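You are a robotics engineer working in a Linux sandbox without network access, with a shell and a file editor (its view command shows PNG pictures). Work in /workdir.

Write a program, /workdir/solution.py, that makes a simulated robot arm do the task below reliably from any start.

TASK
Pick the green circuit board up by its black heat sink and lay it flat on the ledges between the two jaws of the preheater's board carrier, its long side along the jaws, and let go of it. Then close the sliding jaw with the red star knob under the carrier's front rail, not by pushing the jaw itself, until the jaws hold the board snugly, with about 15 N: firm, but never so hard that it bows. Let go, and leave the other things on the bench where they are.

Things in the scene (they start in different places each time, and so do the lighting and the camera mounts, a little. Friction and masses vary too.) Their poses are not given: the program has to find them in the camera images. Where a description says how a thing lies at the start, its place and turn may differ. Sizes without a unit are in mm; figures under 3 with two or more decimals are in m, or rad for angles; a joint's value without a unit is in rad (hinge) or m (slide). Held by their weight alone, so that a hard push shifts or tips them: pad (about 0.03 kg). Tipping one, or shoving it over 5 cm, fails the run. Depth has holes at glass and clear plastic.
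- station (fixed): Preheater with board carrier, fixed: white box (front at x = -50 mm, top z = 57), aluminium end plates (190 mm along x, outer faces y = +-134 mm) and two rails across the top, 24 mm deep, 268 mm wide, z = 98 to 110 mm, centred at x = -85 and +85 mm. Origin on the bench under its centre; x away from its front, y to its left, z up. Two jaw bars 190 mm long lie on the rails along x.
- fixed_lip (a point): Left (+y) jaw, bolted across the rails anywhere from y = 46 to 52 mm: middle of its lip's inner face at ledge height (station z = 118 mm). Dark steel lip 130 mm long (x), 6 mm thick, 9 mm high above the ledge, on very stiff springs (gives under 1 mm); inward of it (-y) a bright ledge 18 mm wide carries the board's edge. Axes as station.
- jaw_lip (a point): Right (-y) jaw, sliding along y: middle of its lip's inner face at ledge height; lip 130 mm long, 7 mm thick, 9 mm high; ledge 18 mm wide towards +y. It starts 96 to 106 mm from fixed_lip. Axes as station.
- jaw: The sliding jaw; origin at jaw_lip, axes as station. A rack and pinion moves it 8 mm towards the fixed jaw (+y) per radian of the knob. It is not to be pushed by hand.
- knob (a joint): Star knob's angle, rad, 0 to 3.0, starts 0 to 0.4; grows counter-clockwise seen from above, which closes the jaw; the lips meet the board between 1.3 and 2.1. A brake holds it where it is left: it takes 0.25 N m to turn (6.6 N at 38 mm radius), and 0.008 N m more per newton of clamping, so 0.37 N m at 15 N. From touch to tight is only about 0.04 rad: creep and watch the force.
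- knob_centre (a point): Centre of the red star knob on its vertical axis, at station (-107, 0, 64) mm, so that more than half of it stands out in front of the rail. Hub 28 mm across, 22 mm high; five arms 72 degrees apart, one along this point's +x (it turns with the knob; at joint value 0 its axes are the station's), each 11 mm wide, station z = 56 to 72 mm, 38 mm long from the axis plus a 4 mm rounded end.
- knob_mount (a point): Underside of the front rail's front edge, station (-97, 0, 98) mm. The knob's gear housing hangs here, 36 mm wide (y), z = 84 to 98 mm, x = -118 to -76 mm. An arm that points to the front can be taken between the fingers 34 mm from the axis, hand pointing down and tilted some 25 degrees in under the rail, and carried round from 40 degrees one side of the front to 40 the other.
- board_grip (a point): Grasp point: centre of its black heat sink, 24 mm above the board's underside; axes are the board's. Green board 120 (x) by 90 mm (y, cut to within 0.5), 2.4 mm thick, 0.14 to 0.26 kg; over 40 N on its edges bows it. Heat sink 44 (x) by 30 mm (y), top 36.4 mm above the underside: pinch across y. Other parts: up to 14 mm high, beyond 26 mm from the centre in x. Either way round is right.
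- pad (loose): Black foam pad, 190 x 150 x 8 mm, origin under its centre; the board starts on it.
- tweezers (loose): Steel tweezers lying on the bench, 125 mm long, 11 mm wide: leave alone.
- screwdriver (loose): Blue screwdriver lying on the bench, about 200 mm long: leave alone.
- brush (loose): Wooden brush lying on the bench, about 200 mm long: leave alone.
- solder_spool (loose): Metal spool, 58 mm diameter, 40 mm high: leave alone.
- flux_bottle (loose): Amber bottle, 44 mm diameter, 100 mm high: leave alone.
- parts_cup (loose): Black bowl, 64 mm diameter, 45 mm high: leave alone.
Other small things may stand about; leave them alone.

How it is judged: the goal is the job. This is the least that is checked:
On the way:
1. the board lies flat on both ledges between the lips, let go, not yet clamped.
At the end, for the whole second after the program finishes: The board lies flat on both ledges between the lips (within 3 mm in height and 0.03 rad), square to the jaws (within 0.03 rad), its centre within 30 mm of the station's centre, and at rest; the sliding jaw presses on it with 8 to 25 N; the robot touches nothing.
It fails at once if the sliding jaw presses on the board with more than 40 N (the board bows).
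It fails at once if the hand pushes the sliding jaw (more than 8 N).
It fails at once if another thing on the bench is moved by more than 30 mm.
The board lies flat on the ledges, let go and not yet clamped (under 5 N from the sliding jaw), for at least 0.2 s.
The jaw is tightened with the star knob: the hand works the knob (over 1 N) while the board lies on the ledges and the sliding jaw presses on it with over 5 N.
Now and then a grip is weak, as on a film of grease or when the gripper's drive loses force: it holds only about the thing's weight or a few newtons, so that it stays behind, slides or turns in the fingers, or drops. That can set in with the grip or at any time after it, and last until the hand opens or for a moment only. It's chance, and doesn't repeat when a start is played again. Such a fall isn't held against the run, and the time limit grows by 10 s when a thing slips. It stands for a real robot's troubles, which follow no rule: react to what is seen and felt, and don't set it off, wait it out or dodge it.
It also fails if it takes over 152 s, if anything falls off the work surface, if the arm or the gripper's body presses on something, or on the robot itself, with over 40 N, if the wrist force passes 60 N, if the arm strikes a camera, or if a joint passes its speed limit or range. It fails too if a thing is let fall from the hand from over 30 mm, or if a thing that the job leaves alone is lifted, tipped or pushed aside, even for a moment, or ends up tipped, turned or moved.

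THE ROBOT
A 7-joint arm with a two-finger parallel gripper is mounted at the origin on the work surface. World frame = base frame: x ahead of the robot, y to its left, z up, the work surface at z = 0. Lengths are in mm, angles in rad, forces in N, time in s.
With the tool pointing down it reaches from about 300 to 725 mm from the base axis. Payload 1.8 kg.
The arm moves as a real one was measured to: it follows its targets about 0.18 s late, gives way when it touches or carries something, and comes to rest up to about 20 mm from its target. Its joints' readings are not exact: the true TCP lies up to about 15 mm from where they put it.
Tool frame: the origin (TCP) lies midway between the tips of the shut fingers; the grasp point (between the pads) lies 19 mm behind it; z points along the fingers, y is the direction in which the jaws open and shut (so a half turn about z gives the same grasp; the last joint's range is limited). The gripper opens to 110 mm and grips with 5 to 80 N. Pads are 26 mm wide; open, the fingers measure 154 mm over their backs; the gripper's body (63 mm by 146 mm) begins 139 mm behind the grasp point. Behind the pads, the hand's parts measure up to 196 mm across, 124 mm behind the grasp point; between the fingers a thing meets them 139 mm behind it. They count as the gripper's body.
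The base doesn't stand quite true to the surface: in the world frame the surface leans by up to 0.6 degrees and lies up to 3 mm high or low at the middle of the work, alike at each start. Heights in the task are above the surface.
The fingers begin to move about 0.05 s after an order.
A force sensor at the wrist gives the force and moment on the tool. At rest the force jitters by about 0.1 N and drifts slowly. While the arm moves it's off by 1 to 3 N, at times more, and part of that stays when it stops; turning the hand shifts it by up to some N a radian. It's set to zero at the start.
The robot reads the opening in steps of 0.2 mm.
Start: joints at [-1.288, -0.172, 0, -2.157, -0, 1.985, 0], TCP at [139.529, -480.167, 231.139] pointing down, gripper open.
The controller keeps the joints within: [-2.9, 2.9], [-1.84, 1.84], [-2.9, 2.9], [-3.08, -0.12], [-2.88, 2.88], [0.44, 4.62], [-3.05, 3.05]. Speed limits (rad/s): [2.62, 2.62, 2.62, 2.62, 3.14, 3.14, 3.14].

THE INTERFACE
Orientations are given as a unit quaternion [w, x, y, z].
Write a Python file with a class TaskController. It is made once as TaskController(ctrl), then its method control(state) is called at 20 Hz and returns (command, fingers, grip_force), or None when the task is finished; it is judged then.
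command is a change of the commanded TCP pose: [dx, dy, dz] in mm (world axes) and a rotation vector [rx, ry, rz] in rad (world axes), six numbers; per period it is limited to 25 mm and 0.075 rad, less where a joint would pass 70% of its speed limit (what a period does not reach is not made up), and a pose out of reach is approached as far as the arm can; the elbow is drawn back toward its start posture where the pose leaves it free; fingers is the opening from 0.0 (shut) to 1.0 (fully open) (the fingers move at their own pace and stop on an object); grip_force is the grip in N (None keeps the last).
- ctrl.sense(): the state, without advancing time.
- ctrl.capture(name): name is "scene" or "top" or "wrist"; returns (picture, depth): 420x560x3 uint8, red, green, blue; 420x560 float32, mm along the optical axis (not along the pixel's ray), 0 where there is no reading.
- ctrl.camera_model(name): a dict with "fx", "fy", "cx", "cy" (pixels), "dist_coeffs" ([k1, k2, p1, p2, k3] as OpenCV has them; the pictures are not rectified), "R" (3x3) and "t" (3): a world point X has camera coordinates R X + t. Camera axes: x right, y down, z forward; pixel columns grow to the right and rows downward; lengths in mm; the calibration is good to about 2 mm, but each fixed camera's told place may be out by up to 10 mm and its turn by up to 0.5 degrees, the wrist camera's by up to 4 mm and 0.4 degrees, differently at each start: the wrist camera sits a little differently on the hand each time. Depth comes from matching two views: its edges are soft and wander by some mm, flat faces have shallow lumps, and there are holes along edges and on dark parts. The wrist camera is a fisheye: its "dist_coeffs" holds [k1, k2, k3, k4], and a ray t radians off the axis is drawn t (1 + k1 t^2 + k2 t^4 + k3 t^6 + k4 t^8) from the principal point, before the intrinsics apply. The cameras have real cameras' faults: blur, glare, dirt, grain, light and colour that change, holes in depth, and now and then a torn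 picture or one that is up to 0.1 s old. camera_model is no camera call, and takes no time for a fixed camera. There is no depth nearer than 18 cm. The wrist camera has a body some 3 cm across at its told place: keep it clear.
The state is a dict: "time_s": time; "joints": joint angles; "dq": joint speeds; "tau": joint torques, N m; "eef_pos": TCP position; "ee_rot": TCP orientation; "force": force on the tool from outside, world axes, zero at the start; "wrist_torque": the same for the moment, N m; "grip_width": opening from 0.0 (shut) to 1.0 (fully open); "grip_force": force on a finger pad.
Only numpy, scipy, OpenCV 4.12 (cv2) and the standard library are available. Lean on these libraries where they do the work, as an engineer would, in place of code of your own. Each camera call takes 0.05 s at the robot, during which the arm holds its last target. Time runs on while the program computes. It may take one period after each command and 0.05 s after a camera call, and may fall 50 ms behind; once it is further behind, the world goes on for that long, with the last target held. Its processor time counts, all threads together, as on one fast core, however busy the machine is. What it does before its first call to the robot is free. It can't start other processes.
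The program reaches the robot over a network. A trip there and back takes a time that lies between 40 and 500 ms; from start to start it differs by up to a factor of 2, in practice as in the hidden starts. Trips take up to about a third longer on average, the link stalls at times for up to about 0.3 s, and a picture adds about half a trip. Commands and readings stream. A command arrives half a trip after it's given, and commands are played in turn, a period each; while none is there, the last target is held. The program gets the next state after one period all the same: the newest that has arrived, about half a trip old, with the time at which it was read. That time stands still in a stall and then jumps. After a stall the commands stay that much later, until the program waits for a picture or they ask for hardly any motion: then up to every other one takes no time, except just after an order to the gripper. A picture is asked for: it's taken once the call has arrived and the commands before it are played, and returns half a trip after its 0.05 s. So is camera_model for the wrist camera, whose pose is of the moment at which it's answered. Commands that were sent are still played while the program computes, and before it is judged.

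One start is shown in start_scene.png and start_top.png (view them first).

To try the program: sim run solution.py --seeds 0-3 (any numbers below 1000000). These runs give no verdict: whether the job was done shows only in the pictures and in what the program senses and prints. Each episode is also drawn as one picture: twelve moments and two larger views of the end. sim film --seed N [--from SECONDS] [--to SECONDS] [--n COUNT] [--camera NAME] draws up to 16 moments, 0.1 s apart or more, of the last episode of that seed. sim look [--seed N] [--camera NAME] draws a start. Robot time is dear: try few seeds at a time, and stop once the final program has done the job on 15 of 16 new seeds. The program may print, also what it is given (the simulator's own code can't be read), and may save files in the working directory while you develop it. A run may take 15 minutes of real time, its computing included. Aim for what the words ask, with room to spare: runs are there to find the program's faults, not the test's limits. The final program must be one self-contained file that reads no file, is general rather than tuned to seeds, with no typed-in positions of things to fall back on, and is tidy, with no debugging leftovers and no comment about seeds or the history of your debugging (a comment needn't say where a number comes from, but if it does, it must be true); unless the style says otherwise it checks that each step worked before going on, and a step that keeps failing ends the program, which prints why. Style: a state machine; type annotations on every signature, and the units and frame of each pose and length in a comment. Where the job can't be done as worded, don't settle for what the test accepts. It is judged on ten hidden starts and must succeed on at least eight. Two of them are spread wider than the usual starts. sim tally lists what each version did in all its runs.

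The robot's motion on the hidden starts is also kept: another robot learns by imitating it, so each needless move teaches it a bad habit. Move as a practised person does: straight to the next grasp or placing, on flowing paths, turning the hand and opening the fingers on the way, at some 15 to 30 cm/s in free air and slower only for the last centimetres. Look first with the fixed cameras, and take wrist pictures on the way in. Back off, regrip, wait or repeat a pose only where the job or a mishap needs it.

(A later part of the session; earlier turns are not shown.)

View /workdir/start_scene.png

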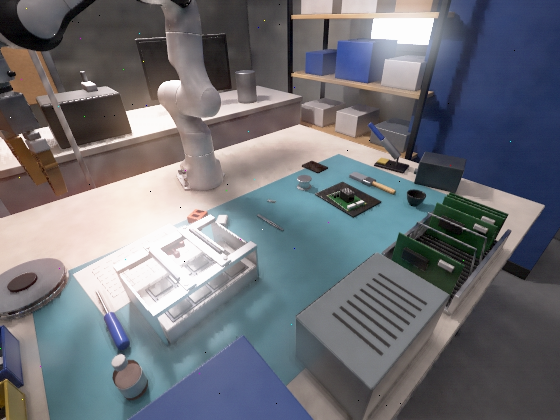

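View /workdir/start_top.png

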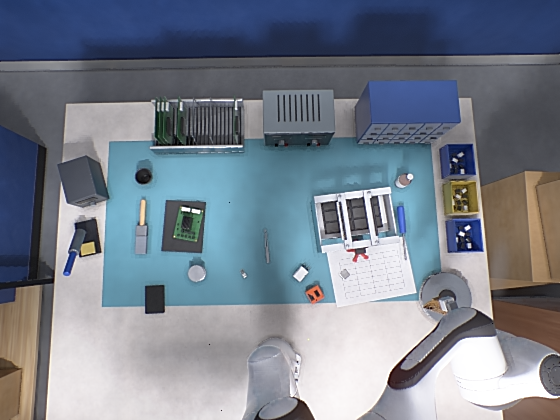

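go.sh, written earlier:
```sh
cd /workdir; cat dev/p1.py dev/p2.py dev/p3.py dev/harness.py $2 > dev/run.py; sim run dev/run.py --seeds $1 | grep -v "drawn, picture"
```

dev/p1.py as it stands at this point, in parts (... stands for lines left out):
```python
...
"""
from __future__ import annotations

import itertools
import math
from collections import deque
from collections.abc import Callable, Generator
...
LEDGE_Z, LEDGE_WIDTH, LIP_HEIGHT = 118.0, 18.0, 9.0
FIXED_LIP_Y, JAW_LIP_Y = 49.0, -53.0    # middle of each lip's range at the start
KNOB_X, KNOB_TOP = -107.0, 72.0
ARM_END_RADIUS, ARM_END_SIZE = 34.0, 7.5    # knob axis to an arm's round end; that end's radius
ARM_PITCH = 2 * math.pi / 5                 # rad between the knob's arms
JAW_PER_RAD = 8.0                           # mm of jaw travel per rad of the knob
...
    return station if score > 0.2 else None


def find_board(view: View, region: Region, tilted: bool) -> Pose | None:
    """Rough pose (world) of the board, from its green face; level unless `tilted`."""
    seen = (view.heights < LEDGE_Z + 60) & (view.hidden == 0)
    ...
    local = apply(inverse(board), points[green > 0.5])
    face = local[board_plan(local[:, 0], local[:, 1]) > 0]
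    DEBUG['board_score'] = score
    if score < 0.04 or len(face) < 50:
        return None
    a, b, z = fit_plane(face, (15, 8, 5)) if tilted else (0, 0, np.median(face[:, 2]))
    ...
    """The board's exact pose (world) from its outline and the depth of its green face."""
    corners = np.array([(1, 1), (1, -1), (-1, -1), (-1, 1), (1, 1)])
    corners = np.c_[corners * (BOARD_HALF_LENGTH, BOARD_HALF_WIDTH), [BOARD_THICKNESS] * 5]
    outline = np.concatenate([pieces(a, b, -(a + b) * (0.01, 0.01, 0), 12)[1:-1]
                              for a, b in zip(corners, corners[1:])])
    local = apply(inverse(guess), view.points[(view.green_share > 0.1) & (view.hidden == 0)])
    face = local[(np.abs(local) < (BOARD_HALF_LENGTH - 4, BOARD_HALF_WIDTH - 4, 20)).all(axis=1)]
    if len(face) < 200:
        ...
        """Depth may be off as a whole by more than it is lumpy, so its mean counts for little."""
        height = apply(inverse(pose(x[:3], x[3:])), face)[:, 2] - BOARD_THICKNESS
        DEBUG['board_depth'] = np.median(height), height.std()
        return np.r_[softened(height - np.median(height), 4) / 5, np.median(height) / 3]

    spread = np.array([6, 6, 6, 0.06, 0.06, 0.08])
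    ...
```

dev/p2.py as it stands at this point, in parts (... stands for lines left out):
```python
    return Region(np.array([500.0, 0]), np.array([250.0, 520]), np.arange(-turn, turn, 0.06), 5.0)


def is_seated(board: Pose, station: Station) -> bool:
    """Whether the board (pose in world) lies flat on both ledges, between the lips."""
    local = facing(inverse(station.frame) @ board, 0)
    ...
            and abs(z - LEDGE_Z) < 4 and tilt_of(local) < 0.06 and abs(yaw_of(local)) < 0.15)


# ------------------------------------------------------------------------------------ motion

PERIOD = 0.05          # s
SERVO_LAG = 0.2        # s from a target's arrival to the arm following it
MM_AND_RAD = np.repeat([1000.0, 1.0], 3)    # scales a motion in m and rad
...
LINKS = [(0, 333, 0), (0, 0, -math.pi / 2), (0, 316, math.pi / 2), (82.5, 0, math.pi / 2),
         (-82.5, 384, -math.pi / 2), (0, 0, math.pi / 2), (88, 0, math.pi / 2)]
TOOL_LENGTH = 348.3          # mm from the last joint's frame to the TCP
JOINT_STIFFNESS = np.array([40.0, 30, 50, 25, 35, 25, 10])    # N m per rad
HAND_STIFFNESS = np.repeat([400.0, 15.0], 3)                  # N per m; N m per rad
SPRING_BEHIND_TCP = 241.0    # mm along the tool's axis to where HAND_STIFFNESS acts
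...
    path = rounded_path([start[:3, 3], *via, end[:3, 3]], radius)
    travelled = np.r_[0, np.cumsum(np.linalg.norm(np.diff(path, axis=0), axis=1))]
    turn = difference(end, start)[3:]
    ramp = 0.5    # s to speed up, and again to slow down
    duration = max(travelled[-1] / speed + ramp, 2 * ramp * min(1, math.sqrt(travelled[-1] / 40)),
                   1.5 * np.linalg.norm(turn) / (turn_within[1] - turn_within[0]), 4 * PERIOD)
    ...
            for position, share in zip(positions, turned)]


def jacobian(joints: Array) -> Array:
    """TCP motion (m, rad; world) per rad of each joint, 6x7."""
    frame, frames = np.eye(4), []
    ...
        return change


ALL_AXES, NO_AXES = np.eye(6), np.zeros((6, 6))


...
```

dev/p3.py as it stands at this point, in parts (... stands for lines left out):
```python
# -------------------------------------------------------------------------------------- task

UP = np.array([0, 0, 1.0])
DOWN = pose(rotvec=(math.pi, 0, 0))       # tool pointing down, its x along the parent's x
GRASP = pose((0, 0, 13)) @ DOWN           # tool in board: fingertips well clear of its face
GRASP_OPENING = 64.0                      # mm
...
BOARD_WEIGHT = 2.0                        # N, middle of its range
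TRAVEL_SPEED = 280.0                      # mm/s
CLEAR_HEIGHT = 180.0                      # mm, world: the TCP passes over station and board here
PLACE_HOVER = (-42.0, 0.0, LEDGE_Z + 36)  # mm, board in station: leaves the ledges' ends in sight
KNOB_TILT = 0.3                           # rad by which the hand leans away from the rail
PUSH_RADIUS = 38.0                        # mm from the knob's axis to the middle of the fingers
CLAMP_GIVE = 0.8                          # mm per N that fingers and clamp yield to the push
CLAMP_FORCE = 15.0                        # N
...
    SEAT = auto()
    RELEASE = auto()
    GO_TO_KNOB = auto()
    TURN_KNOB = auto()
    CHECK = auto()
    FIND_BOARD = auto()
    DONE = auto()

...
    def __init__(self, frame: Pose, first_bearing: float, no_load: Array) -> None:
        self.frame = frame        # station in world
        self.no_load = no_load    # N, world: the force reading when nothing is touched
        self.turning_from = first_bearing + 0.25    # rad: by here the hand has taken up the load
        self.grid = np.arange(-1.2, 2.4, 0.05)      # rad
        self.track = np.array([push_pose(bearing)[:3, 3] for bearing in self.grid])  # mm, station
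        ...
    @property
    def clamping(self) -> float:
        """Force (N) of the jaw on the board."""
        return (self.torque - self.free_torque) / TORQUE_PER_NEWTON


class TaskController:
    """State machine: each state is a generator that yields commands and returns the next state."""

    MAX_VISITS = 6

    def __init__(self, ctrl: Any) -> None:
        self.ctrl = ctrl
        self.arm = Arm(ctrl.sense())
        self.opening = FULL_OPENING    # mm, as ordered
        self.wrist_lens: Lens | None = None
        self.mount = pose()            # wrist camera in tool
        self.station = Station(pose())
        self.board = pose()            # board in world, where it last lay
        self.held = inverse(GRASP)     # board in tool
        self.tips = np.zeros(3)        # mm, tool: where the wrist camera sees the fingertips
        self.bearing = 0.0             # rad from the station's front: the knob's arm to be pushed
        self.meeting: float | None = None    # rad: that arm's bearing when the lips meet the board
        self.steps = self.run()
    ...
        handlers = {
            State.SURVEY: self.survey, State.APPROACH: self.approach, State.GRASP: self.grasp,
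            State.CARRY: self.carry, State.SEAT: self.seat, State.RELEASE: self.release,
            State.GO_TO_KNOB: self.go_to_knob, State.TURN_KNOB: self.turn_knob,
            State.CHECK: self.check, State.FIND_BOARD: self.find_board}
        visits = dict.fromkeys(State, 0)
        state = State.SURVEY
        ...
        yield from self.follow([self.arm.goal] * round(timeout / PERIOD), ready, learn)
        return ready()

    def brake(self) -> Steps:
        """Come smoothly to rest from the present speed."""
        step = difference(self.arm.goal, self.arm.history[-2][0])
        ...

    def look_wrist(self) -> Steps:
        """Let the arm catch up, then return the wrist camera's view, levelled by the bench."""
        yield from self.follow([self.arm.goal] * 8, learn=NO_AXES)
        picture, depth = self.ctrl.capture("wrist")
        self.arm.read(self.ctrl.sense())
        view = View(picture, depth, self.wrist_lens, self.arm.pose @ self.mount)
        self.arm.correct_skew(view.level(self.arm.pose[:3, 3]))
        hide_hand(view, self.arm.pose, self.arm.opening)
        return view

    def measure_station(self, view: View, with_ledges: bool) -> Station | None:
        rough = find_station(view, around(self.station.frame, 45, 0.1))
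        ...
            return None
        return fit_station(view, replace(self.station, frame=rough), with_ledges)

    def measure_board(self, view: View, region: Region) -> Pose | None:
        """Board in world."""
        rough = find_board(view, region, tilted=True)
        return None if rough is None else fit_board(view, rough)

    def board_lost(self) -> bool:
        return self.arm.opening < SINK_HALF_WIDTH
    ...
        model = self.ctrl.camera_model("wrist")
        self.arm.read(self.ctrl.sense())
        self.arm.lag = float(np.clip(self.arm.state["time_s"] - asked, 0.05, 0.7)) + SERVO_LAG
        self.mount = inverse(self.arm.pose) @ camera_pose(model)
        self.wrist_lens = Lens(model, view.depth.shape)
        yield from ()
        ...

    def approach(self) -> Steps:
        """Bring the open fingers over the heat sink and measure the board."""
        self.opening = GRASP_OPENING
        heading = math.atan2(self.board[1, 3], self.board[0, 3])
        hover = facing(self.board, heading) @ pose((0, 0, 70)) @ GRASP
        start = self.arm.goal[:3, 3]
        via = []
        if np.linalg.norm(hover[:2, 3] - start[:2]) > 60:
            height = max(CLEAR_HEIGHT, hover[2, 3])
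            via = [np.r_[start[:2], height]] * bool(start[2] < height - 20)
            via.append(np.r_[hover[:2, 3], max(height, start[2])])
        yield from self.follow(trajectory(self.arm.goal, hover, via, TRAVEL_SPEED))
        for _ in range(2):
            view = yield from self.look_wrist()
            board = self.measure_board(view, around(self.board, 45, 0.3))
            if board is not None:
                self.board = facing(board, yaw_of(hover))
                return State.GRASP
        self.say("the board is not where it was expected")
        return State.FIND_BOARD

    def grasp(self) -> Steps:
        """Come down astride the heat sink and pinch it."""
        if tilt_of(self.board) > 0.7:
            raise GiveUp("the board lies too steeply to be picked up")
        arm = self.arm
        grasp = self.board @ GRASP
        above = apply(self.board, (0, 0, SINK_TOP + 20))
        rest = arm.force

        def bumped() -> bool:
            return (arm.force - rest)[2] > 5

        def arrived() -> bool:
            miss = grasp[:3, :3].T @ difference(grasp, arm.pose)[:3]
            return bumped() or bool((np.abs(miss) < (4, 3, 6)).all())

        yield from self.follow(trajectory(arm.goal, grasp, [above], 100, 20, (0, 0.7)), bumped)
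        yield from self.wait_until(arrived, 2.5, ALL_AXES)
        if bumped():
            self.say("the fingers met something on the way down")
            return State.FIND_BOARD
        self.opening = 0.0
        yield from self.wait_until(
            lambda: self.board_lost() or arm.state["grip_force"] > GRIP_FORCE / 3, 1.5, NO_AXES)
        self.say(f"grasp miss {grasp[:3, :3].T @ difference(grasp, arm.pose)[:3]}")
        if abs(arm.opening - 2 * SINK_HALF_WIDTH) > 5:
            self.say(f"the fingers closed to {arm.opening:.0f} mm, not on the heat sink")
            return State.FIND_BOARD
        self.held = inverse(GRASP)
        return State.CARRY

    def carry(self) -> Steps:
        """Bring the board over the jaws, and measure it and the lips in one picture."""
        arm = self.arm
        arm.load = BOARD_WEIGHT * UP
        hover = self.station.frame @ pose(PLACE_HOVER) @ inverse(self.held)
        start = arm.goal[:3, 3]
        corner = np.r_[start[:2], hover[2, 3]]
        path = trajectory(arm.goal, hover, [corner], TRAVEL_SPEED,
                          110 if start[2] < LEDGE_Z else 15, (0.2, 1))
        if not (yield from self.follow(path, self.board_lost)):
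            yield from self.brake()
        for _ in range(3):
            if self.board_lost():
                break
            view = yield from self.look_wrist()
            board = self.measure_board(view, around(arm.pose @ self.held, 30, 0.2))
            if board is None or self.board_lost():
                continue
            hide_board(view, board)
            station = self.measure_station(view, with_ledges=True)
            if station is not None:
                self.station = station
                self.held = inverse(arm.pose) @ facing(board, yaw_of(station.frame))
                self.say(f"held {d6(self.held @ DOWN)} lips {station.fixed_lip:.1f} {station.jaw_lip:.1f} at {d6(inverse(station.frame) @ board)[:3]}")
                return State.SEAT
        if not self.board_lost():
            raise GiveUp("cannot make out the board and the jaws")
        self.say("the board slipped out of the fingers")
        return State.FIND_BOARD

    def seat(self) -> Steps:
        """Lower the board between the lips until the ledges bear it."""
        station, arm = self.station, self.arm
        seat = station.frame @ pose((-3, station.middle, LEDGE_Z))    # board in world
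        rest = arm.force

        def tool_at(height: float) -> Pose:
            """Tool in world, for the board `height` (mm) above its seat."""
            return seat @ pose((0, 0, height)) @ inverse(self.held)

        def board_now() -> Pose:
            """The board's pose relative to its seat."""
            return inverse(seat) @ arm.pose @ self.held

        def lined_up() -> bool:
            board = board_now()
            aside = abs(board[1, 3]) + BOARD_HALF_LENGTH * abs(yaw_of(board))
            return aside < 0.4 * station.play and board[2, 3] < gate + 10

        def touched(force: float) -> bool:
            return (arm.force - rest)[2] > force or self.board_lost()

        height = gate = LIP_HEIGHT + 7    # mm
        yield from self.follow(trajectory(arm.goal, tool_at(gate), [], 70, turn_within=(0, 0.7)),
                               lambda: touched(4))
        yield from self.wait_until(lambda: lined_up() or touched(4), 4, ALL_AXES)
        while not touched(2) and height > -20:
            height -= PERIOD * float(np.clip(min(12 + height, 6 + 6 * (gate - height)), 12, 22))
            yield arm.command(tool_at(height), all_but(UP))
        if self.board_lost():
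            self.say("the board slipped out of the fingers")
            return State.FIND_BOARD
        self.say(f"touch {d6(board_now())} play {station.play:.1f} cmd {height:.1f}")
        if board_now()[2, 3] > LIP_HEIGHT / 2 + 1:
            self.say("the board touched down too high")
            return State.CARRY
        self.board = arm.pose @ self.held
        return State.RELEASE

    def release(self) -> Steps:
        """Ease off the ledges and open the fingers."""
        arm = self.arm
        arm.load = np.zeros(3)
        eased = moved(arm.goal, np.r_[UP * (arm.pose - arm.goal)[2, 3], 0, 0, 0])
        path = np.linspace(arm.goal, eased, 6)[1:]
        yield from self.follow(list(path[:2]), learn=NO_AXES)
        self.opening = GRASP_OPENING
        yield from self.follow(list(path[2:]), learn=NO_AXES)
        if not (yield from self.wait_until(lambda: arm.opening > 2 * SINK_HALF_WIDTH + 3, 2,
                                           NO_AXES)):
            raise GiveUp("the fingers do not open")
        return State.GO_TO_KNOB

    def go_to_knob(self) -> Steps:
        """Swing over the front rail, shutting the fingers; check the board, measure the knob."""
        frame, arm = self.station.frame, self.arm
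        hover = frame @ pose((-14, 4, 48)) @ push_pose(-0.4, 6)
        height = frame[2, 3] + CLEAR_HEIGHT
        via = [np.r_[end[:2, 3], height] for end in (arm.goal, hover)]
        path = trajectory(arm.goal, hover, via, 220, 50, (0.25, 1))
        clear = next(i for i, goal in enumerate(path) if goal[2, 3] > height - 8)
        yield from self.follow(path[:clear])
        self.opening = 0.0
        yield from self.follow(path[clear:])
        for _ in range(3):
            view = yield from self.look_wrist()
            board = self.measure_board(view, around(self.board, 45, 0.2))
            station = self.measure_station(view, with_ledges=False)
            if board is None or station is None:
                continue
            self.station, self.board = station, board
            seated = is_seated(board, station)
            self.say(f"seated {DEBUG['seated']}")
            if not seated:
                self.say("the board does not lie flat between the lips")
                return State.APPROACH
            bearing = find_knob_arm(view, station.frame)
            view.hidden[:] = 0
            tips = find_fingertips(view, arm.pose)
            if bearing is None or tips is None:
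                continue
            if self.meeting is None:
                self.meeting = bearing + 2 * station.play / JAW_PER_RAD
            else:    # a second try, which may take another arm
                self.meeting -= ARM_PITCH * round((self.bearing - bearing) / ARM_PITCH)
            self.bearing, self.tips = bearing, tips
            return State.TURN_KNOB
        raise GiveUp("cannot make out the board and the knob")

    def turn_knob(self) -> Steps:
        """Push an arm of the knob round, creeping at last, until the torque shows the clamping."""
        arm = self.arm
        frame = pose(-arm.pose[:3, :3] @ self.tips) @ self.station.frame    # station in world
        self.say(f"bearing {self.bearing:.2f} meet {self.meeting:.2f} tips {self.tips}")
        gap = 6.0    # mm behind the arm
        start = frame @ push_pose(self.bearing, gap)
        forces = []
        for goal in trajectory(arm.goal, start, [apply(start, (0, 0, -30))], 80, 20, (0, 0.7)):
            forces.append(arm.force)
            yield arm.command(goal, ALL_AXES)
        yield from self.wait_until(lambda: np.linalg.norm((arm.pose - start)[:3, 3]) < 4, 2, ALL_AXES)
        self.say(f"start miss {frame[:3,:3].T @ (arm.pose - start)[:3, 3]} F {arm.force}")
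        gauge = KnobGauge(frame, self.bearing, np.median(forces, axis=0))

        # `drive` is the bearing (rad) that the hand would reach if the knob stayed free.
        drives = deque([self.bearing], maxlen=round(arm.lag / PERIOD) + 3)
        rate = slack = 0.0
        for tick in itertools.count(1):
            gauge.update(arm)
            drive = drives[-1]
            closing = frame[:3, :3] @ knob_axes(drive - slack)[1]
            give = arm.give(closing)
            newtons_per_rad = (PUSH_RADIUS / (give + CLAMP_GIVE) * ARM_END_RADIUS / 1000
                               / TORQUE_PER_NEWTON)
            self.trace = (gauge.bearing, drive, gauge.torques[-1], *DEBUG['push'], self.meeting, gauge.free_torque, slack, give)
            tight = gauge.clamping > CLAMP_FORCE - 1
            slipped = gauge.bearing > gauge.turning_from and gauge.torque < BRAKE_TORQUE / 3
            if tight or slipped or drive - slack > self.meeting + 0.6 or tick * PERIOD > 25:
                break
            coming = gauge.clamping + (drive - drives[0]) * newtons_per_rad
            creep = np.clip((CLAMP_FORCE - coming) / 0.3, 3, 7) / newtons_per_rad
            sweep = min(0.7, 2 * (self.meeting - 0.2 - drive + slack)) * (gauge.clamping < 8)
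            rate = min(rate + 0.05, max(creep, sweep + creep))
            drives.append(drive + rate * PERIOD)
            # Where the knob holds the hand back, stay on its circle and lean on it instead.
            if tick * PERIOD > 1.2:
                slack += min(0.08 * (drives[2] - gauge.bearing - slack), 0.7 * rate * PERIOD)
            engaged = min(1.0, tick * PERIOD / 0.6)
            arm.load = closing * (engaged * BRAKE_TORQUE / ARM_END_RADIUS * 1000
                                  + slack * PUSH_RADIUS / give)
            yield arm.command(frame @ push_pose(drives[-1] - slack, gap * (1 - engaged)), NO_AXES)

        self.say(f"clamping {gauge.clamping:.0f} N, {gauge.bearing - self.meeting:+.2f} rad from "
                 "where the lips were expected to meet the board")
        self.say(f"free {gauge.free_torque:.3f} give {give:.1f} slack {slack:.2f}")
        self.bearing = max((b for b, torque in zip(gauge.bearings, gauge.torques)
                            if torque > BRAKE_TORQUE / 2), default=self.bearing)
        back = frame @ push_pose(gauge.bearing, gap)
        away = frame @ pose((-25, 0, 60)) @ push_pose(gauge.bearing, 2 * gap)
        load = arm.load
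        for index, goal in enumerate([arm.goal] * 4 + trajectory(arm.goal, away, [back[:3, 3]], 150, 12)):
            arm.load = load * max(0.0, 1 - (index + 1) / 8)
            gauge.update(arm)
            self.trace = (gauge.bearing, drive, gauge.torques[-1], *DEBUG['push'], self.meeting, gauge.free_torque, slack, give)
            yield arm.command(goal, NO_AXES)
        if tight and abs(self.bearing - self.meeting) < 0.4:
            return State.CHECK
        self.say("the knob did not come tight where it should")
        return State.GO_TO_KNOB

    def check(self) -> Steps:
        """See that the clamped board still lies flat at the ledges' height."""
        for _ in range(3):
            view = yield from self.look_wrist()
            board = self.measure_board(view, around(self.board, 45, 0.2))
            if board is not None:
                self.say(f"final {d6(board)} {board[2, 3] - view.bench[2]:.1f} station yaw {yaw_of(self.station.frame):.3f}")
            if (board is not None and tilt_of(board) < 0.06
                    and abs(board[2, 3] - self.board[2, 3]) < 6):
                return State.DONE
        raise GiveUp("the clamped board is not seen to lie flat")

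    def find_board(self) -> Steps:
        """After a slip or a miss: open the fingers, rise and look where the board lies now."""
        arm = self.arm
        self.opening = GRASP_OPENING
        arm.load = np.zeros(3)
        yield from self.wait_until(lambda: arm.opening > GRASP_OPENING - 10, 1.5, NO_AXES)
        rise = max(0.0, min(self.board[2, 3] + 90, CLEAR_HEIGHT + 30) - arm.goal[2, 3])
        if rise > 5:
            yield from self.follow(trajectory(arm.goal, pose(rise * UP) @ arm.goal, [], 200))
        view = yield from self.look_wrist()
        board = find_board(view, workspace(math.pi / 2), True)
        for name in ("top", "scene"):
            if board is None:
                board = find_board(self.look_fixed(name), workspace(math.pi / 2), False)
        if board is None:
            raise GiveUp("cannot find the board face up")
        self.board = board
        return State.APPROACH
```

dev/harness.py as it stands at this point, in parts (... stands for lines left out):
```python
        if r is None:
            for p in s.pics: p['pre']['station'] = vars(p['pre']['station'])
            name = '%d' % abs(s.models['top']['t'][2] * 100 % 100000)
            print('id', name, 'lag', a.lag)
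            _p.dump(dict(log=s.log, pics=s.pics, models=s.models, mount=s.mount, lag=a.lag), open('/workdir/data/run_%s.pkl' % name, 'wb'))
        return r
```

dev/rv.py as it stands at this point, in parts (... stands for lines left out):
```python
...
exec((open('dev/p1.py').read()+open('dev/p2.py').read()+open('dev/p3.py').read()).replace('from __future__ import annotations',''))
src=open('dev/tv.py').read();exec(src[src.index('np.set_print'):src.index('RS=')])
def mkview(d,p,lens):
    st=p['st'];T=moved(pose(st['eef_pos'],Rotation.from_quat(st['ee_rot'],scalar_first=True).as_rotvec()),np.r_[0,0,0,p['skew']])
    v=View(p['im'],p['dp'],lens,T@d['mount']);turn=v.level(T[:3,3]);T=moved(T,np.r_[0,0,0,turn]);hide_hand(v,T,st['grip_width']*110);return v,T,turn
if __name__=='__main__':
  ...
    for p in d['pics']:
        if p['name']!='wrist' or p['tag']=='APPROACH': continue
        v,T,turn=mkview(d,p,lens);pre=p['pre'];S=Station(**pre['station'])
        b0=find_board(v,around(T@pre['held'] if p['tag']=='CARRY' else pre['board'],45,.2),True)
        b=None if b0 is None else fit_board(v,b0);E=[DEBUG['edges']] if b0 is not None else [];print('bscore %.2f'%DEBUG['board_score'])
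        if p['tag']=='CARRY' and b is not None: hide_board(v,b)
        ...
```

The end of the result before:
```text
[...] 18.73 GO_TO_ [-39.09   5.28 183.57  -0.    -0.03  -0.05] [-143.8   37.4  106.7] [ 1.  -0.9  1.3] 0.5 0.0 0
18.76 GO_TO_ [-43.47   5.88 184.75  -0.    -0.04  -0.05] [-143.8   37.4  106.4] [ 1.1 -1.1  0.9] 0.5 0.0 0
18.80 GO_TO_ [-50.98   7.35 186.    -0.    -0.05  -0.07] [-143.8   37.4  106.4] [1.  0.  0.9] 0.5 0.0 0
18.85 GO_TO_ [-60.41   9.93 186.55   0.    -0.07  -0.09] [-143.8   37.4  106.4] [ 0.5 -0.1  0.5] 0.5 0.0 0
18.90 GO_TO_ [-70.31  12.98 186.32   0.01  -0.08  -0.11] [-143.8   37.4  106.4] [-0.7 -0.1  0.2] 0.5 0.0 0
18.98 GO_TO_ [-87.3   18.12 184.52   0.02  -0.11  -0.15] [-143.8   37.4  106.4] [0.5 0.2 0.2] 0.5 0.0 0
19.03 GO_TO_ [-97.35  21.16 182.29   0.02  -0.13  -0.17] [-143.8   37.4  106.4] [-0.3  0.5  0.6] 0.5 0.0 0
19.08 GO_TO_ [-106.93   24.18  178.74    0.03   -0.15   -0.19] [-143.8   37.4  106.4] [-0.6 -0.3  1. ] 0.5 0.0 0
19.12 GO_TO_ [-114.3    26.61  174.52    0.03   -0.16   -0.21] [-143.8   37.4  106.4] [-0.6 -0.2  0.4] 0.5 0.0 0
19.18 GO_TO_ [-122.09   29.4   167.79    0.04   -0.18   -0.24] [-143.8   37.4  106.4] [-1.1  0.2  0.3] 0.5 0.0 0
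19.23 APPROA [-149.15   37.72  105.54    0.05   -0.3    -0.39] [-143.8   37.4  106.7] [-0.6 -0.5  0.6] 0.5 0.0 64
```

```bash
cd /workdir; python3 - <<'E'
import re
def sub(s,a,b):
    assert a in s,a
    return s.replace(a,b)
s=open('dev/p1.py').read()
s=sub(s,'''    outline = np.concatenate([pieces(a, b, -(a + b) * (0.01, 0.01, 0), 12)[1:-1]
                              for a, b in zip(corners, corners[1:])])
''','''    outline = np.concatenate([pieces(a, b, -(a + b) * (0.01, 0.01, 0), 12)[1:-1]
                              for a, b in zip(corners, corners[1:])])
''')
s=sub(s,"softened(height - np.median(height), 4) / 5","softened(height - np.median(height), 3) / 3")
s=sub(s,"def find_board(view: View, region: Region, tilted: bool)","def find_board(view: View, region: Region, tilted: bool, least_score: float = 0.13)")
s=sub(s,"score < 0.04 or","score < least_score or")
s=sub(s,"ARM_END_RADIUS, ARM_END_SIZE = 34.0, 7.5","ARM_END_RADIUS, ARM_END_SIZE = 33.0, 7.5")
open('dev/p1.py','w').write(s)

s=open('dev/p2.py').read()
a=s.index('def is_seated');b=s.index('# ------------------------------------------------------------------------------------ motion')
s=s[:a]+'''def lies_flat(view: View, board: Pose) -> bool:
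    """Whether the board (pose in world, from a levelled view's depth) is level at ledge height."""
    DEBUG['flat'] = board[2, 3] - view.bench[2], tilt_of(board)
    return abs(board[2, 3] - view.bench[2] - LEDGE_Z) < 3.5 and tilt_of(board) < 0.03


def is_seated(view: View, board: Pose, station: Station) -> bool:
    """Whether the board (pose in world) lies flat on both ledges, between the lips."""
    local = facing(inverse(station.frame) @ board, 0)
    DEBUG['seated'] = d6(local) - (0, station.middle, LEDGE_Z, 0, 0, 0)
    return (lies_flat(view, board) and abs(local[0, 3]) < 22 and abs(yaw_of(local)) < 0.2
            and abs(local[1, 3] - station.middle) < station.play + 5)


'''+s[b:]
a=s.index('def jacobian');b=s.index('ALL_AXES, NO_AXES')
s=s[:a]+'''def kinematics(joints: Array) -> tuple[Pose, Array]:
    """The TCP's pose (world), and its motion (m, rad; world) per rad of each joint (6x7)."""
    frame, frames = np.eye(4), []
    for (a, d, alpha), angle in zip(LINKS, joints):
        frame = frame @ pose((a, 0, 0), (alpha, 0, 0)) @ pose((0, 0, d), (0, 0, angle))
        frames.append(frame)
    tcp = frame @ pose((0, 0, TOOL_LENGTH))
    axes, origins = np.array(frames)[:, :3, 2], np.array(frames)[:, :3, 3]
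    return tcp, np.vstack([np.cross(axes, tcp[:3, 3] - origins).T / 1000, axes.T])


class Arm:
    """Makes the soft, late arm follow a goal.

    The arm acts as a spring between its target and the hand. The target sent leads the goal by
    the stretch that gravity, the joints' friction and the expected load take, and by an offset
    that is learnt from the miss that remains.
    """

    def __init__(self, state: dict[str, Any]) -> None:
        self.skew = np.zeros(3)       # rad, world: the hand's turn beyond what the joints tell
        self.offset = np.zeros(6)     # mm, rad; world
        self.sliding = np.zeros(7)    # each joint's expected friction, -1 to 1
        self.load = np.zeros(3)       # N, world: the force that the hand is to exert
        self.lag = 0.6                # s from giving a goal to reading that the arm is there
        self.running = 0              # periods since the arm last stood for a picture
        self.read(state)
        self.goal = self.pose         # TCP in world
        self.target = self.reported   # TCP as the robot counts it
        self.history = deque([(self.goal, self.offset)] * 40, maxlen=40)

    def read(self, state: dict[str, Any]) -> None:
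        self.state = state
        turn = Rotation.from_quat(state["ee_rot"], scalar_first=True).as_rotvec()
        self.reported = pose(state["eef_pos"], turn)         # TCP as the robot counts it
        tcp, self.jacobian = kinematics(state["joints"] + JOINT_ZERO)
        self.pose = moved(tcp, np.r_[0, 0, 0, self.skew])    # TCP in world
        self.force = np.asarray(state["force"], float)       # N, world, on the tool
        self.opening = state["grip_width"] * FULL_OPENING    # mm

    @property
    def speed(self) -> float:
        """The TCP's speed (mm/s)."""
        return 1000 * float(np.linalg.norm(self.jacobian[:3] @ self.state["dq"]))

    def correct_skew(self, turn: Array) -> None:
        """The arm is at rest, its hand turned by `turn` (rad, world) more than was thought."""
        self.skew = self.skew + turn
        self.goal = moved(self.goal, np.r_[0, 0, 0, turn])
        self.read(self.state)
        self.history.extend([(self.goal, self.offset)] * self.history.maxlen)
        self.running = 0

    def compliance(self) -> Array:
        """How far the TCP gives (mm, rad; world) per N m at each joint (6x7)."""
        at_flange = self.jacobian.copy()
        at_flange[:3] += np.cross(at_flange[3:].T, -SPRING_BEHIND_TCP / 1000 * self.pose[:3, 2]).T
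        stiffness = np.diag(JOINT_STIFFNESS) + at_flange.T @ (HAND_STIFFNESS[:, None] * at_flange)
        return MM_AND_RAD[:, None] * self.jacobian @ np.linalg.inv(stiffness)

    def give(self, direction: Array) -> float:
        """How far the TCP gives (mm per N) along a unit direction (world)."""
        return float(direction @ self.compliance()[:3] @ self.jacobian[:3].T @ direction)

    def mend(self, axes: Array) -> Array:
        """Learn from the miss along `axes` (6x6); returns the part of it (mm, rad) that counts.

        The miss is that to the nearest goal of about a lag ago. It tells little at speed, or
        before the arm has got going again after a picture.
        """
        self.running += 1
        age = round(self.lag / PERIOD)
        if self.running <= age + 3:
            return np.zeros(6)
        window = [self.history[-i] for i in range(max(1, age - 3), age + 5)]
        goal, offset = min(window, key=lambda entry: np.linalg.norm(
            (entry[0] - self.pose)[:3] * (100, 100, 100, 1)))
        miss = difference(goal, self.pose)
        speed = np.linalg.norm((self.history[-age][0] - self.history[-age - 1][0])[:3, 3]) / PERIOD
        trusted = axes / (1 + (speed / 40) ** 2)
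        limit = np.repeat([20, 0.05], 3)
        self.offset = np.clip(self.offset + 0.06 * trusted @ (offset + miss - self.offset),
                              -limit, limit)
        return trusted @ miss

    def command(self, goal: Pose, learn: Array) -> Array:
        """Change of target (mm, rad; world) for this goal; `learn` (6x6) picks the axes to mend."""
        wanted = (difference(goal, self.goal) + 0.1 * self.mend(learn)) / MM_AND_RAD
        elbow = -ELBOW_RETURN * PERIOD * self.state["joints"]
        joint_step = np.linalg.pinv(self.jacobian) @ (wanted - self.jacobian @ elbow) + elbow
        self.sliding = np.clip(self.sliding + np.clip(joint_step / 0.0015, -0.3, 0.3), -1, 1)
        torques = (0.95 * JOINT_FRICTION * self.sliding + JOINT_SAG
                   + self.jacobian[:3].T @ (self.load + HAND_SAG * UP))
        target = moved(moved(goal, self.offset + self.compliance() @ torques),
                       difference(self.reported, self.pose))
        change = difference(target, self.target)
        change /= max(1, np.linalg.norm(change[:3]) / 20, np.linalg.norm(change[3:]) / 0.065)
        self.goal, self.target = goal, moved(self.target, change)
        self.history.append((goal, self.offset))
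        return change


'''+s[b:]
s=re.sub(r"P = dict\(.*\n","",s)
s=sub(s,"JOINT_STIFFNESS = np","JOINT_ZERO = np.array([9, 10.5, -1, 2.5, 27, -8, -3]) / 1000    # rad, calibrated: true less read\nJOINT_STIFFNESS = np")
s=sub(s,"ramp = 0.5 ","ramp = 0.6 ")
s=sub(s,"PERIOD = 0.05 ","UP = np.array([0, 0, 1.0])\nPERIOD = 0.05 ")
open('dev/p2.py','w').write(s)

s=open('dev/p3.py').read()
s=sub(s,"UP = np.array([0, 0, 1.0])\n","")
s=sub(s,"LEDGE_Z + 36)","LEDGE_Z + 40)")
s=sub(s,"    TURN_KNOB = auto()\n    CHECK = auto()\n","    REACH_BEHIND_ARM = auto()\n    TURN_KNOB = auto()\n    CHECK = auto()\n")
s=sub(s,"State.GO_TO_KNOB: self.go_to_knob, State.TURN_KNOB: self.turn_knob,\n            State.CHECK: self.check, State.FIND_BOARD: self.find_board}","State.GO_TO_KNOB: self.go_to_knob, State.REACH_BEHIND_ARM: self.reach_behind_arm,\n            State.TURN_KNOB: self.turn_knob, State.CHECK: self.check,\n            State.FIND_BOARD: self.find_lost_board}")
s=sub(s,"        self.tips = np.zeros(3)        # mm, tool: where the wrist camera sees the fingertips\n","        self.lips_measured = False\n        self.knob_frame = pose()       # station in world, less the error of the camera's mount\n        self.no_load = np.zeros(3)     # N, world: the force reading beside the knob\n")
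s=sub(s,"inverse(self.arm.pose) @ camera_pose(model)","inverse(self.arm.reported) @ camera_pose(model)")
s=sub(s,'''        yield from self.follow([self.arm.goal] * 8, learn=NO_AXES)
        picture, depth = self.ctrl.capture("wrist")
        self.arm.read(self.ctrl.sense())
''','''        yield from self.follow([self.arm.goal] * 8, learn=NO_AXES)
        for _ in range(2):
            picture, depth = self.ctrl.capture("wrist")
            self.arm.read(self.ctrl.sense())
            if self.arm.speed < 10:
                break
            self.say(f"retake {self.arm.speed:.0f}")
''')
s=sub(s,'''    def measure_board(self, view: View, region: Region) -> Pose | None:
        """Board in world."""
        rough = find_board(view, region, tilted=True)
        return None if rough is None else fit_board(view, rough)
''','''    def spot_board(self, view: View, expected: Pose) -> Pose | None:
        """Rough pose (world) of the board near `expected` (world), though half hidden."""
        return find_board(view, around(expected, 40, 0.25), tilted=True, least_score=0.04)

    def measure_board(self, view: View, expected: Pose) -> Pose | None:
        """Exact pose (world) of the board near `expected` (world), seen from above."""
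        rough = self.spot_board(view, expected)
        return None if rough is None else fit_board(view, rough)
''')
s=sub(s,"self.measure_board(view, around(self.board, 45, 0.3))","self.measure_board(view, self.board)")
s=sub(s,"self.measure_board(view, around(arm.pose @ self.held, 30, 0.2))","self.measure_board(view, arm.pose @ self.held)")
s=sub(s,'''        self.opening = 0.0
        yield from self.wait_until(
            lambda: self.board_lost() or arm.state["grip_force"] > GRIP_FORCE / 3, 1.5, NO_AXES)
''','''        self.opening = 0.0
        firm = yield from self.wait_until(
            lambda: self.board_lost() or arm.state["grip_force"] > GRIP_FORCE / 3, 1.5, NO_AXES)
''')
s=sub(s,'''        self.held = inverse(GRASP)
        return State.CARRY''','''        if not firm:
            self.say("the grip is weak")
            yield from self.open_fingers()
            return State.GRASP
        self.held = inverse(GRASP)
        return State.CARRY''')
s=sub(s,'''        above = apply(self.board, (0, 0, SINK_TOP + 20))
''','''        above = apply(self.board, (0, 0, SINK_TOP + 20))
        via = [above] if arm.goal[2, 3] > above[2] else []
''').replace("grasp, [above], 100","grasp, via, 100")
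s=sub(s,'''    def brake(''','''    def open_fingers(self) -> Steps:
        self.opening = GRASP_OPENING
        if not (yield from self.wait_until(lambda: self.arm.opening > 2 * SINK_HALF_WIDTH + 3, 2,
                                           NO_AXES)):
            raise GiveUp("the fingers do not open")

    def brake(''')
s=sub(s,'''        corner = np.r_[start[:2], hover[2, 3]]
        path = trajectory(arm.goal, hover, [corner], TRAVEL_SPEED,
                          110 if start[2] < LEDGE_Z else 15, (0.2, 1))
''','''        room = np.linalg.norm(start[:2] - self.station.frame[:2, 3]) - 230    # mm to rise in
        path = trajectory(arm.goal, hover, [np.r_[start[:2], hover[2, 3]]], TRAVEL_SPEED,
                          float(np.clip(room, 15, 110)), (0.2, 1))
''')
s=sub(s,"                self.station = station\n                self.held","                self.station, self.lips_measured = station, True\n                self.held")
s=sub(s,"return aside < 0.4 * station.play and board[2, 3] < gate + 10","return aside < 0.4 * station.play and abs(board[0, 3]) < 6 and board[2, 3] < gate + 8")
s=sub(s,'''        if board_now()[2, 3] > LIP_HEIGHT / 2 + 1:
            self.say("the board touched down too high")
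            return State.CARRY
        self.board = arm.pose @ self.held
        return State.RELEASE
''','''        self.board = arm.pose @ self.held
        if board_now()[2, 3] < LIP_HEIGHT / 2:
            return State.RELEASE
        self.say("the board touched down early: it is on a lip, or has moved in the fingers")
        view = yield from self.look_wrist()
        board = self.spot_board(view, self.board)
        return State.RELEASE if board is not None and is_seated(view, board, station) else State.CARRY
''')
a=s.index("        path = np.linspace(arm.goal, eased, 6)[1:]")
s=s[:a]+'''        self.opening = GRASP_OPENING
        yield from self.follow(list(np.linspace(arm.goal, eased, 4)[1:]), learn=NO_AXES)
        yield from self.open_fingers()
        return State.GO_TO_KNOB

    def go_to_knob(self) -> Steps:
        """Swing over the front rail, shutting the fingers; check the board, measure the knob."""
        frame, arm = self.station.frame, self.arm
        hover = frame @ pose((-14, 4, 48)) @ push_pose(-0.4, KNOB_GAP)

        def over_carrier(goal: Pose) -> bool:
            return apply(inverse(frame), goal[:3, 3])[0] > -RAIL_OUTER_X

        height = max(frame[2, 3] + CLEAR_HEIGHT, arm.goal[2, 3])
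        via = [np.r_[end[:2, 3], height] for end in (arm.goal, hover) if over_carrier(arm.goal)]
        for goal in trajectory(arm.goal, hover, via, 240, 50, (0.25, 1)):
            self.opening = GRASP_OPENING if over_carrier(goal) else 0.0
            yield arm.command(goal, ALL_AXES)
        for _ in range(3):
            view = yield from self.look_wrist()
            board = self.spot_board(view, self.board)
            station = self.measure_station(view, with_ledges=False)
            if board is None or station is None:
                continue
            self.station, self.board = station, board
            seated = is_seated(view, board, station)
            self.say(f"seated {DEBUG['seated']} {np.array(DEBUG['flat'])}")
            if not seated:
                self.say("the board does not lie flat between the lips")
                return State.APPROACH
            bearing = find_knob_arm(view, station.frame)
            view.hidden[:] = 0
            tips = find_fingertips(view, arm.pose)
            if bearing is None or tips is None:
                continue
            if self.meeting is None:
                self.meeting = bearing + 2 * station.play / JAW_PER_RAD
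            else:    # a further try, which may take another arm
                self.meeting -= ARM_PITCH * round((self.bearing - bearing) / ARM_PITCH)
            self.bearing = bearing
            self.knob_frame = pose(-arm.pose[:3, :3] @ tips) @ station.frame
            self.say(f"bearing {self.bearing:.2f} meet {self.meeting:.2f} tips {tips}")
            return State.REACH_BEHIND_ARM
        raise GiveUp("cannot make out the board and the knob")

    def reach_behind_arm(self) -> Steps:
        """Lower the shut fingers into the notch behind the knob's arm."""
        arm = self.arm
        start = self.knob_frame @ push_pose(self.bearing, KNOB_GAP)
        forces = [arm.force]

        def bumped() -> bool:
            forces.append(arm.force)
            return bool(np.linalg.norm(arm.force - forces[0]) > 4)

        def arrived() -> bool:
            return bumped() or bool(np.linalg.norm((arm.pose - start)[:3, 3]) < 5)

        path = trajectory(arm.goal, start, [apply(start, (0, 0, -30))], 90, 20, (0, 0.7))
        yield from self.follow(path, bumped)
        if not (yield from self.wait_until(arrived, 3, ALL_AXES)) or bumped():
            self.say("the fingers did not get behind the knob's arm")
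            return State.GO_TO_KNOB
        self.no_load = np.median(forces, axis=0)
        return State.TURN_KNOB

    def turn_knob(self) -> Steps:
        """Push the arm round, creeping at last, until the torque shows the clamping; let go."""
        arm, frame = self.arm, self.knob_frame
        gauge = KnobGauge(frame, self.bearing, self.no_load)
        # A drive is the bearing (rad) that the hand would reach if the knob stayed free; they
        # are kept until the gauge has answered them.
        drives = deque([self.bearing], maxlen=round(arm.lag / PERIOD) + 3)
        rate = 0.0     # rad/s of the drive
        slack = 0.0    # rad by which the knob is behind the drive
        for time in np.arange(PERIOD, 25, PERIOD):
            gauge.update(arm)
            bearing = drives[-1] - slack
            if gauge.is_tight or gauge.has_slipped or bearing > self.meeting + 0.5:
                break
            closing = frame[:3, :3] @ knob_axes(bearing)[1]
            give = arm.give(closing)
            self.trace = (gauge.bearing, drives[-1], gauge.torques[-1], *DEBUG['push'], self.meeting, gauge.free_torque, slack, give)
            clamping_per_rad = (PUSH_RADIUS / (give + CLAMP_GIVE) * ARM_END_RADIUS / 1000
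                                / TORQUE_PER_NEWTON)
            coming = gauge.clamping + (drives[-1] - drives[0]) * clamping_per_rad
            creep = np.clip((CLAMP_FORCE - coming) / 0.3, 3, 7) / clamping_per_rad
            sweep = np.clip(2 * (self.meeting - 0.2 - bearing), 0, 0.65) * (gauge.clamping < 8)
            rate = min(rate + 0.05, creep + sweep)
            drives.append(drives[-1] + rate * PERIOD)
            # Where the knob holds the hand back, stay on its circle and lean on it instead.
            if time > 1.2:
                slack += min(0.08 * (drives[2] - gauge.bearing - slack), 0.7 * rate * PERIOD)
            engaged = min(1.0, time / 0.6)
            arm.load = closing * (engaged * BRAKE_TORQUE / ARM_END_RADIUS * 1000
                                  + slack * PUSH_RADIUS / give)
            yield arm.command(frame @ push_pose(drives[-1] - slack, KNOB_GAP * (1 - engaged)),
                              NO_AXES)

        tight = gauge.is_tight and abs(gauge.bearing - self.meeting) < 0.4
        self.bearing = gauge.farthest_pushed
        self.say(f"clamping about {gauge.clamping:.0f} N, {self.bearing - self.meeting:+.2f} rad "
                 "from where the lips were expected to meet the board")
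        self.say(f"free {gauge.free_torque:.3f} give {give:.1f} slack {slack:.2f}")
        self.gauge = gauge
        yield from self.leave_knob(gauge.bearing)
        if tight:
            return State.CHECK
        self.say("the knob did not come tight where it should")
        return State.GO_TO_KNOB

    def leave_knob(self, bearing: float) -> Steps:
        """Take the load off the arm at `bearing` (rad), back off it and rise."""
        arm, frame = self.arm, self.knob_frame
        back = frame @ push_pose(bearing, KNOB_GAP)
        away = frame @ pose((-25, 0, 60)) @ push_pose(bearing, 2 * KNOB_GAP)
        load = arm.load
        path = [arm.goal] * 4 + trajectory(arm.goal, away, [back[:3, 3]], 150, 12)
        for index, goal in enumerate(path, 1):
            arm.load = load * max(0.0, 1 - index / 8)
            yield arm.command(goal, NO_AXES)

    def check(self) -> Steps:
        """See that the clamped board still lies flat on the ledges."""
        for _ in range(3):
            view = yield from self.look_wrist()
            board = self.spot_board(view, self.board)
            if board is not None and is_seated(view, board, self.station):
                self.say(f"final {DEBUG['seated']} {np.array(DEBUG['flat'])}")
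                return State.DONE
        raise GiveUp("the clamped board is not seen to lie flat")

    def find_lost_board(self) -> Steps:
        """After a slip or a miss: open the fingers, rise and look where the board lies now."""
        arm = self.arm
        arm.load = np.zeros(3)
        yield from self.open_fingers()
        rise = self.board[2, 3] + 85 - arm.goal[2, 3]
        if rise > 5:
            yield from self.follow(trajectory(arm.goal, pose(rise * UP) @ arm.goal, [], 200))
        for _ in range(2):
            view = yield from self.look_wrist()
            board = find_board(view, workspace(math.pi / 2), tilted=True)
            if board is not None:
                self.board = board
                seated = self.lips_measured and is_seated(view, board, self.station)
                return State.GO_TO_KNOB if seated else State.APPROACH
            # The hand hides what lies towards the base, so look again from higher and nearer it.
            place = arm.goal[:3, 3]
            reach = np.linalg.norm(place[:2])
            vantage = pose(np.r_[place[:2] * max(reach - 150, 360) / reach, 300] - place) @ arm.goal
            yield from self.follow(trajectory(arm.goal, vantage, [np.r_[place[:2], 300]], 250))
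        raise GiveUp("cannot find the board face up")
'''
s=sub(s,"PUSH_RADIUS = 38.0 ","KNOB_GAP = 6.0                            # mm behind the knob's arm that the fingers come down\nPUSH_RADIUS = 38.0 ")
s=sub(s,'''        return (self.torque - self.free_torque) / TORQUE_PER_NEWTON
''','''        return (self.torque - self.free_torque) / TORQUE_PER_NEWTON

    @property
    def is_tight(self) -> bool:
        """True a little early: the commands under way add the rest."""
        return self.clamping > CLAMP_FORCE - 1

    @property
    def has_slipped(self) -> bool:
        return self.bearing > self.turning_from and self.torque < BRAKE_TORQUE / 3

    @property
    def farthest_pushed(self) -> float:
        """The bearing (rad) up to which the hand has felt the arm."""
        return max([self.first_bearing] + [bearing for bearing, torque in zip(
            self.bearings, self.torques) if torque > BRAKE_TORQUE / 2])
''')
s=sub(s,"        self.turning_from = first","        self.first_bearing = first_bearing          # rad\n        self.turning_from = first")
open('dev/p3.py','w').write(s)
s=open('dev/p1.py').read().replace("import itertools\n","");open('dev/p1.py','w').write(s)
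s=open('dev/harness.py').read()
s=s.replace("        a = s.arm\n","""        a = s.arm
        g = getattr(s, 'gauge', None)
        if g is not None and s.tag == 'TURN_KNOB' and s.trace is None:
            ft = g.free_torque if not hasattr(g, 'ft') else g.ft; g.ft = ft; g.update(a); s.trace = (g.bearing, np.nan, g.torques[-1], *DEBUG['push'], s.meeting, ft, 0, 0)
            s.peak = max(getattr(s, 'peak', 0), (g.torque - ft) / .008)
""").replace("'lag', a.lag)","'lag %.2f' % a.lag, 'peak clamp %.1f' % getattr(s, 'peak', 0), 'skew', a.skew, 'min grip force in carry', min([l['st']['grip_force'] for l in s.log if l['tag'] in ('CARRY','SEAT')] or [0]))")
open('dev/harness.py','w').write(s)
s=open('dev/rv.py').read()
s=s.replace("T=moved(pose(st['eef_pos'],Rotation.from_quat(st['ee_rot'],scalar_first=True).as_rotvec()),","T=moved(kinematics(st['joints']+JOINT_ZERO)[0],").replace("45,.2),True)","45,.2),True,.04)")
open('dev/rv.py','w').write(s)
E
mkdir -p data/old2; mv data/run_* data/old2; sh dev/go.sh 8-13 | grep -vE "s  [A-Z_]+$"
```

```text
seed 8: ran (32.22 s, 0.54 s of it while the program computed)
  peaks (forces smoothed over 0.04 s; joint_speed as a share of its limit): {'wrist_N': 13.77, 'joint_speed': 0.43}
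  printed:
       7.8 s  grasp miss [ 0.048 -0.355 -1.754]
      12.0 s  held [-0.637 -0.853 15.826 -0.006  0.021 -0.   ] lips 47.7 -52.6 at [-37.592   2.952 158.989]
      15.7 s  touch [ 0.114 -0.674 -0.999 -0.002  0.     0.001] play 5.1 cmd -12.1
      19.3 s  seated [-6.608  2.404 -0.138 -0.005  0.006  0.003] [117.872   0.005]
      19.3 s  bearing -0.39 meet 0.89 tips [ 1.058 -1.354  0.   ]
      27.9 s  clamping about 14 N, +0.14 rad from where the lips were expected to meet the board
      27.9 s  free 0.253 give 2.5 slack 0.12
      30.6 s  final [-6.61   2.402 -1.17  -0.001  0.004  0.003] [117.933   0.001]
      30.6 s  done
    id 20264 lag 0.73 peak clamp 17.5 skew [0.008 0.005 0.   ] min grip force in carry 59.921536591195945
seed 9: ran (32.36 s, 0.53 s of it while the program computed)
  peaks (forces smoothed over 0.04 s; joint_speed as a share of its limit): {'wrist_N': 13.29, 'joint_speed': 0.43}
  printed:
       7.7 s  grasp miss [ 1.     0.052 -2.31 ]
      11.4 s  held [ 0.071  1.606 11.572  0.    -0.005  0.   ] lips 51.5 -53.4 at [-30.969   4.674 161.817]
      15.2 s  touch [ 0.659 -0.36  -0.026 -0.001 -0.001  0.   ] play 7.5 cmd -11.5
      18.7 s  seated [-7.327  0.125  1.564 -0.003  0.007  0.001] [116.88    0.004]
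      18.7 s  bearing -0.55 meet 1.33 tips [2.253 1.713 0.   ]
      28.0 s  clamping about 14 N, +0.17 rad from where the lips were expected to meet the board
      28.0 s  free 0.277 give 2.9 slack 0.16
      30.7 s  final [-5.903  9.012  1.728 -0.006  0.005  0.001] [116.635   0.005]
      30.7 s  done
    id 19896 lag 0.72 peak clamp 18.7 skew [0.002 0.005 0.   ] min grip force in carry 25.106444656848907
seed 10: ran (30.32 s, 0.78 s of it while the program computed)
  peaks (forces smoothed over 0.04 s; joint_speed as a share of its limit): {'wrist_N': 12.52, 'joint_speed': 0.4}
  printed:
       4.7 s  retake 15
       7.6 s  grasp miss [ 0.411 -0.189 -2.075]
      11.3 s  held [-0.065 -2.754 12.691  0.005  0.005 -0.002] lips 51.0 -52.1 at [-40.71    3.396 163.652]
      14.5 s  touch [ 0.35  -0.514  0.336 -0.002 -0.     0.   ] play 6.6 cmd -7.3
      17.6 s  seated [-7.597  2.198  2.229 -0.004  0.004 -0.004] [116.682   0.004]
      17.6 s  bearing -0.34 meet 1.30 tips [ 0.681 -2.457  0.   ]
      26.3 s  clamping about 14 N, +0.09 rad from where the lips were expected to meet the board
      26.3 s  free 0.238 give 2.4 slack 0.15
      28.8 s  final [-10.57    1.796   2.5    -0.01   -0.001  -0.004] [117.006   0.009]
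      28.8 s  done
    id 22552 lag 0.53 peak clamp 15.4 skew [0.007 0.    0.   ] min grip force in carry 59.84318315189739
seed 11: ran (32.72 s, 0.58 s of it while the program computed)
  peaks (forces smoothed over 0.04 s; joint_speed as a share of its limit): {'wrist_N': 15.14, 'joint_speed': 0.42}
  printed:
       5.4 s  retake 13
       9.0 s  grasp miss [ 1.22   0.069 -2.48 ]
      12.9 s  held [ 1.658  1.802 11.543 -0.007  0.016 -0.003] lips 48.3 -53.0 at [-51.035  -0.134 169.686]
      16.7 s  touch [ 0.486 -0.229 -0.463 -0.001  0.    -0.   ] play 5.7 cmd -11.5
      20.3 s  seated [-6.285  1.249  0.324 -0.003  0.004  0.002] [117.736   0.003]
      20.3 s  bearing -0.43 meet 0.99 tips [-0.036  1.869  0.   ]
      28.5 s  clamping about 14 N, +0.15 rad from where the lips were expected to meet the board
      28.5 s  free 0.268 give 2.4 slack 0.10
      31.1 s  final [-3.339  1.824  1.063 -0.005  0.     0.002] [117.729   0.002]
      31.1 s  done
    id 21045 lag 0.73 peak clamp 16.1 skew [0.013 0.006 0.   ] min grip force in carry 59.9993842517506
seed 12: ran (33.48 s, 0.47 s of it while the program computed)
  peaks (forces smoothed over 0.04 s; joint_speed as a share of its limit): {'wrist_N': 12.84, 'joint_speed': 0.46}
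  printed:
       9.4 s  grasp miss [-1.206 -0.552 -0.215]
      13.4 s  held [-0.385 -0.565 18.151  0.01  -0.003 -0.   ] lips 46.1 -51.4 at [-48.958   4.388 151.813]
      17.4 s  touch [-0.571 -0.643 -0.42   0.     0.002 -0.001] play 3.8 cmd -12.1
      21.1 s  seated [-6.161  0.78  -0.024 -0.005  0.003 -0.001] [117.533   0.003]
      21.1 s  bearing -0.26 meet 0.68 tips [ 2.869 -0.351  0.   ]
      29.0 s  clamping about 14 N, +0.20 rad from where the lips were expected to meet the board
      29.0 s  free 0.240 give 3.1 slack 0.07
      31.9 s  final [-6.934  6.73  -0.589 -0.005  0.003 -0.001] [117.753   0.004]
      31.9 s  done
    id 19219 lag 0.81 peak clamp 17.7 skew [0.004 0.002 0.   ] min grip force in carry 59.994289577007294
seed 13: ran (31.4 s, 0.33 s of it while the program computed)
  peaks (forces smoothed over 0.04 s; joint_speed as a share of its limit): {'wrist_N': 13.12, 'joint_speed': 0.49}
  printed:
       5.8 s  retake 13
       8.7 s  grasp miss [-0.111 -0.516 -2.272]
      12.4 s  held [ 0.699  2.342 11.406  0.001  0.012 -0.004] lips 47.8 -54.0 at [-32.298   1.203 154.429]
      16.1 s  touch [ 0.93  -0.585 -1.023 -0.    -0.003 -0.001] play 5.9 cmd -12.7
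      19.5 s  seated [-7.362 -0.489  1.377 -0.003  0.005  0.002] [116.881   0.002]
      19.5 s  bearing -0.59 meet 0.88 tips [1.953 2.131 0.   ]
      27.4 s  clamping about 14 N, +0.20 rad from where the lips were expected to meet the board
      27.4 s  free 0.246 give 3.0 slack 0.07
      29.9 s  final [-5.26   8.763  1.923 -0.006  0.004  0.002] [117.092   0.004]
      29.9 s  done
    id 21351 lag 0.67 peak clamp 17.4 skew [0.004 0.01  0.   ] min grip force in carry 59.98822294326601
6 run
```

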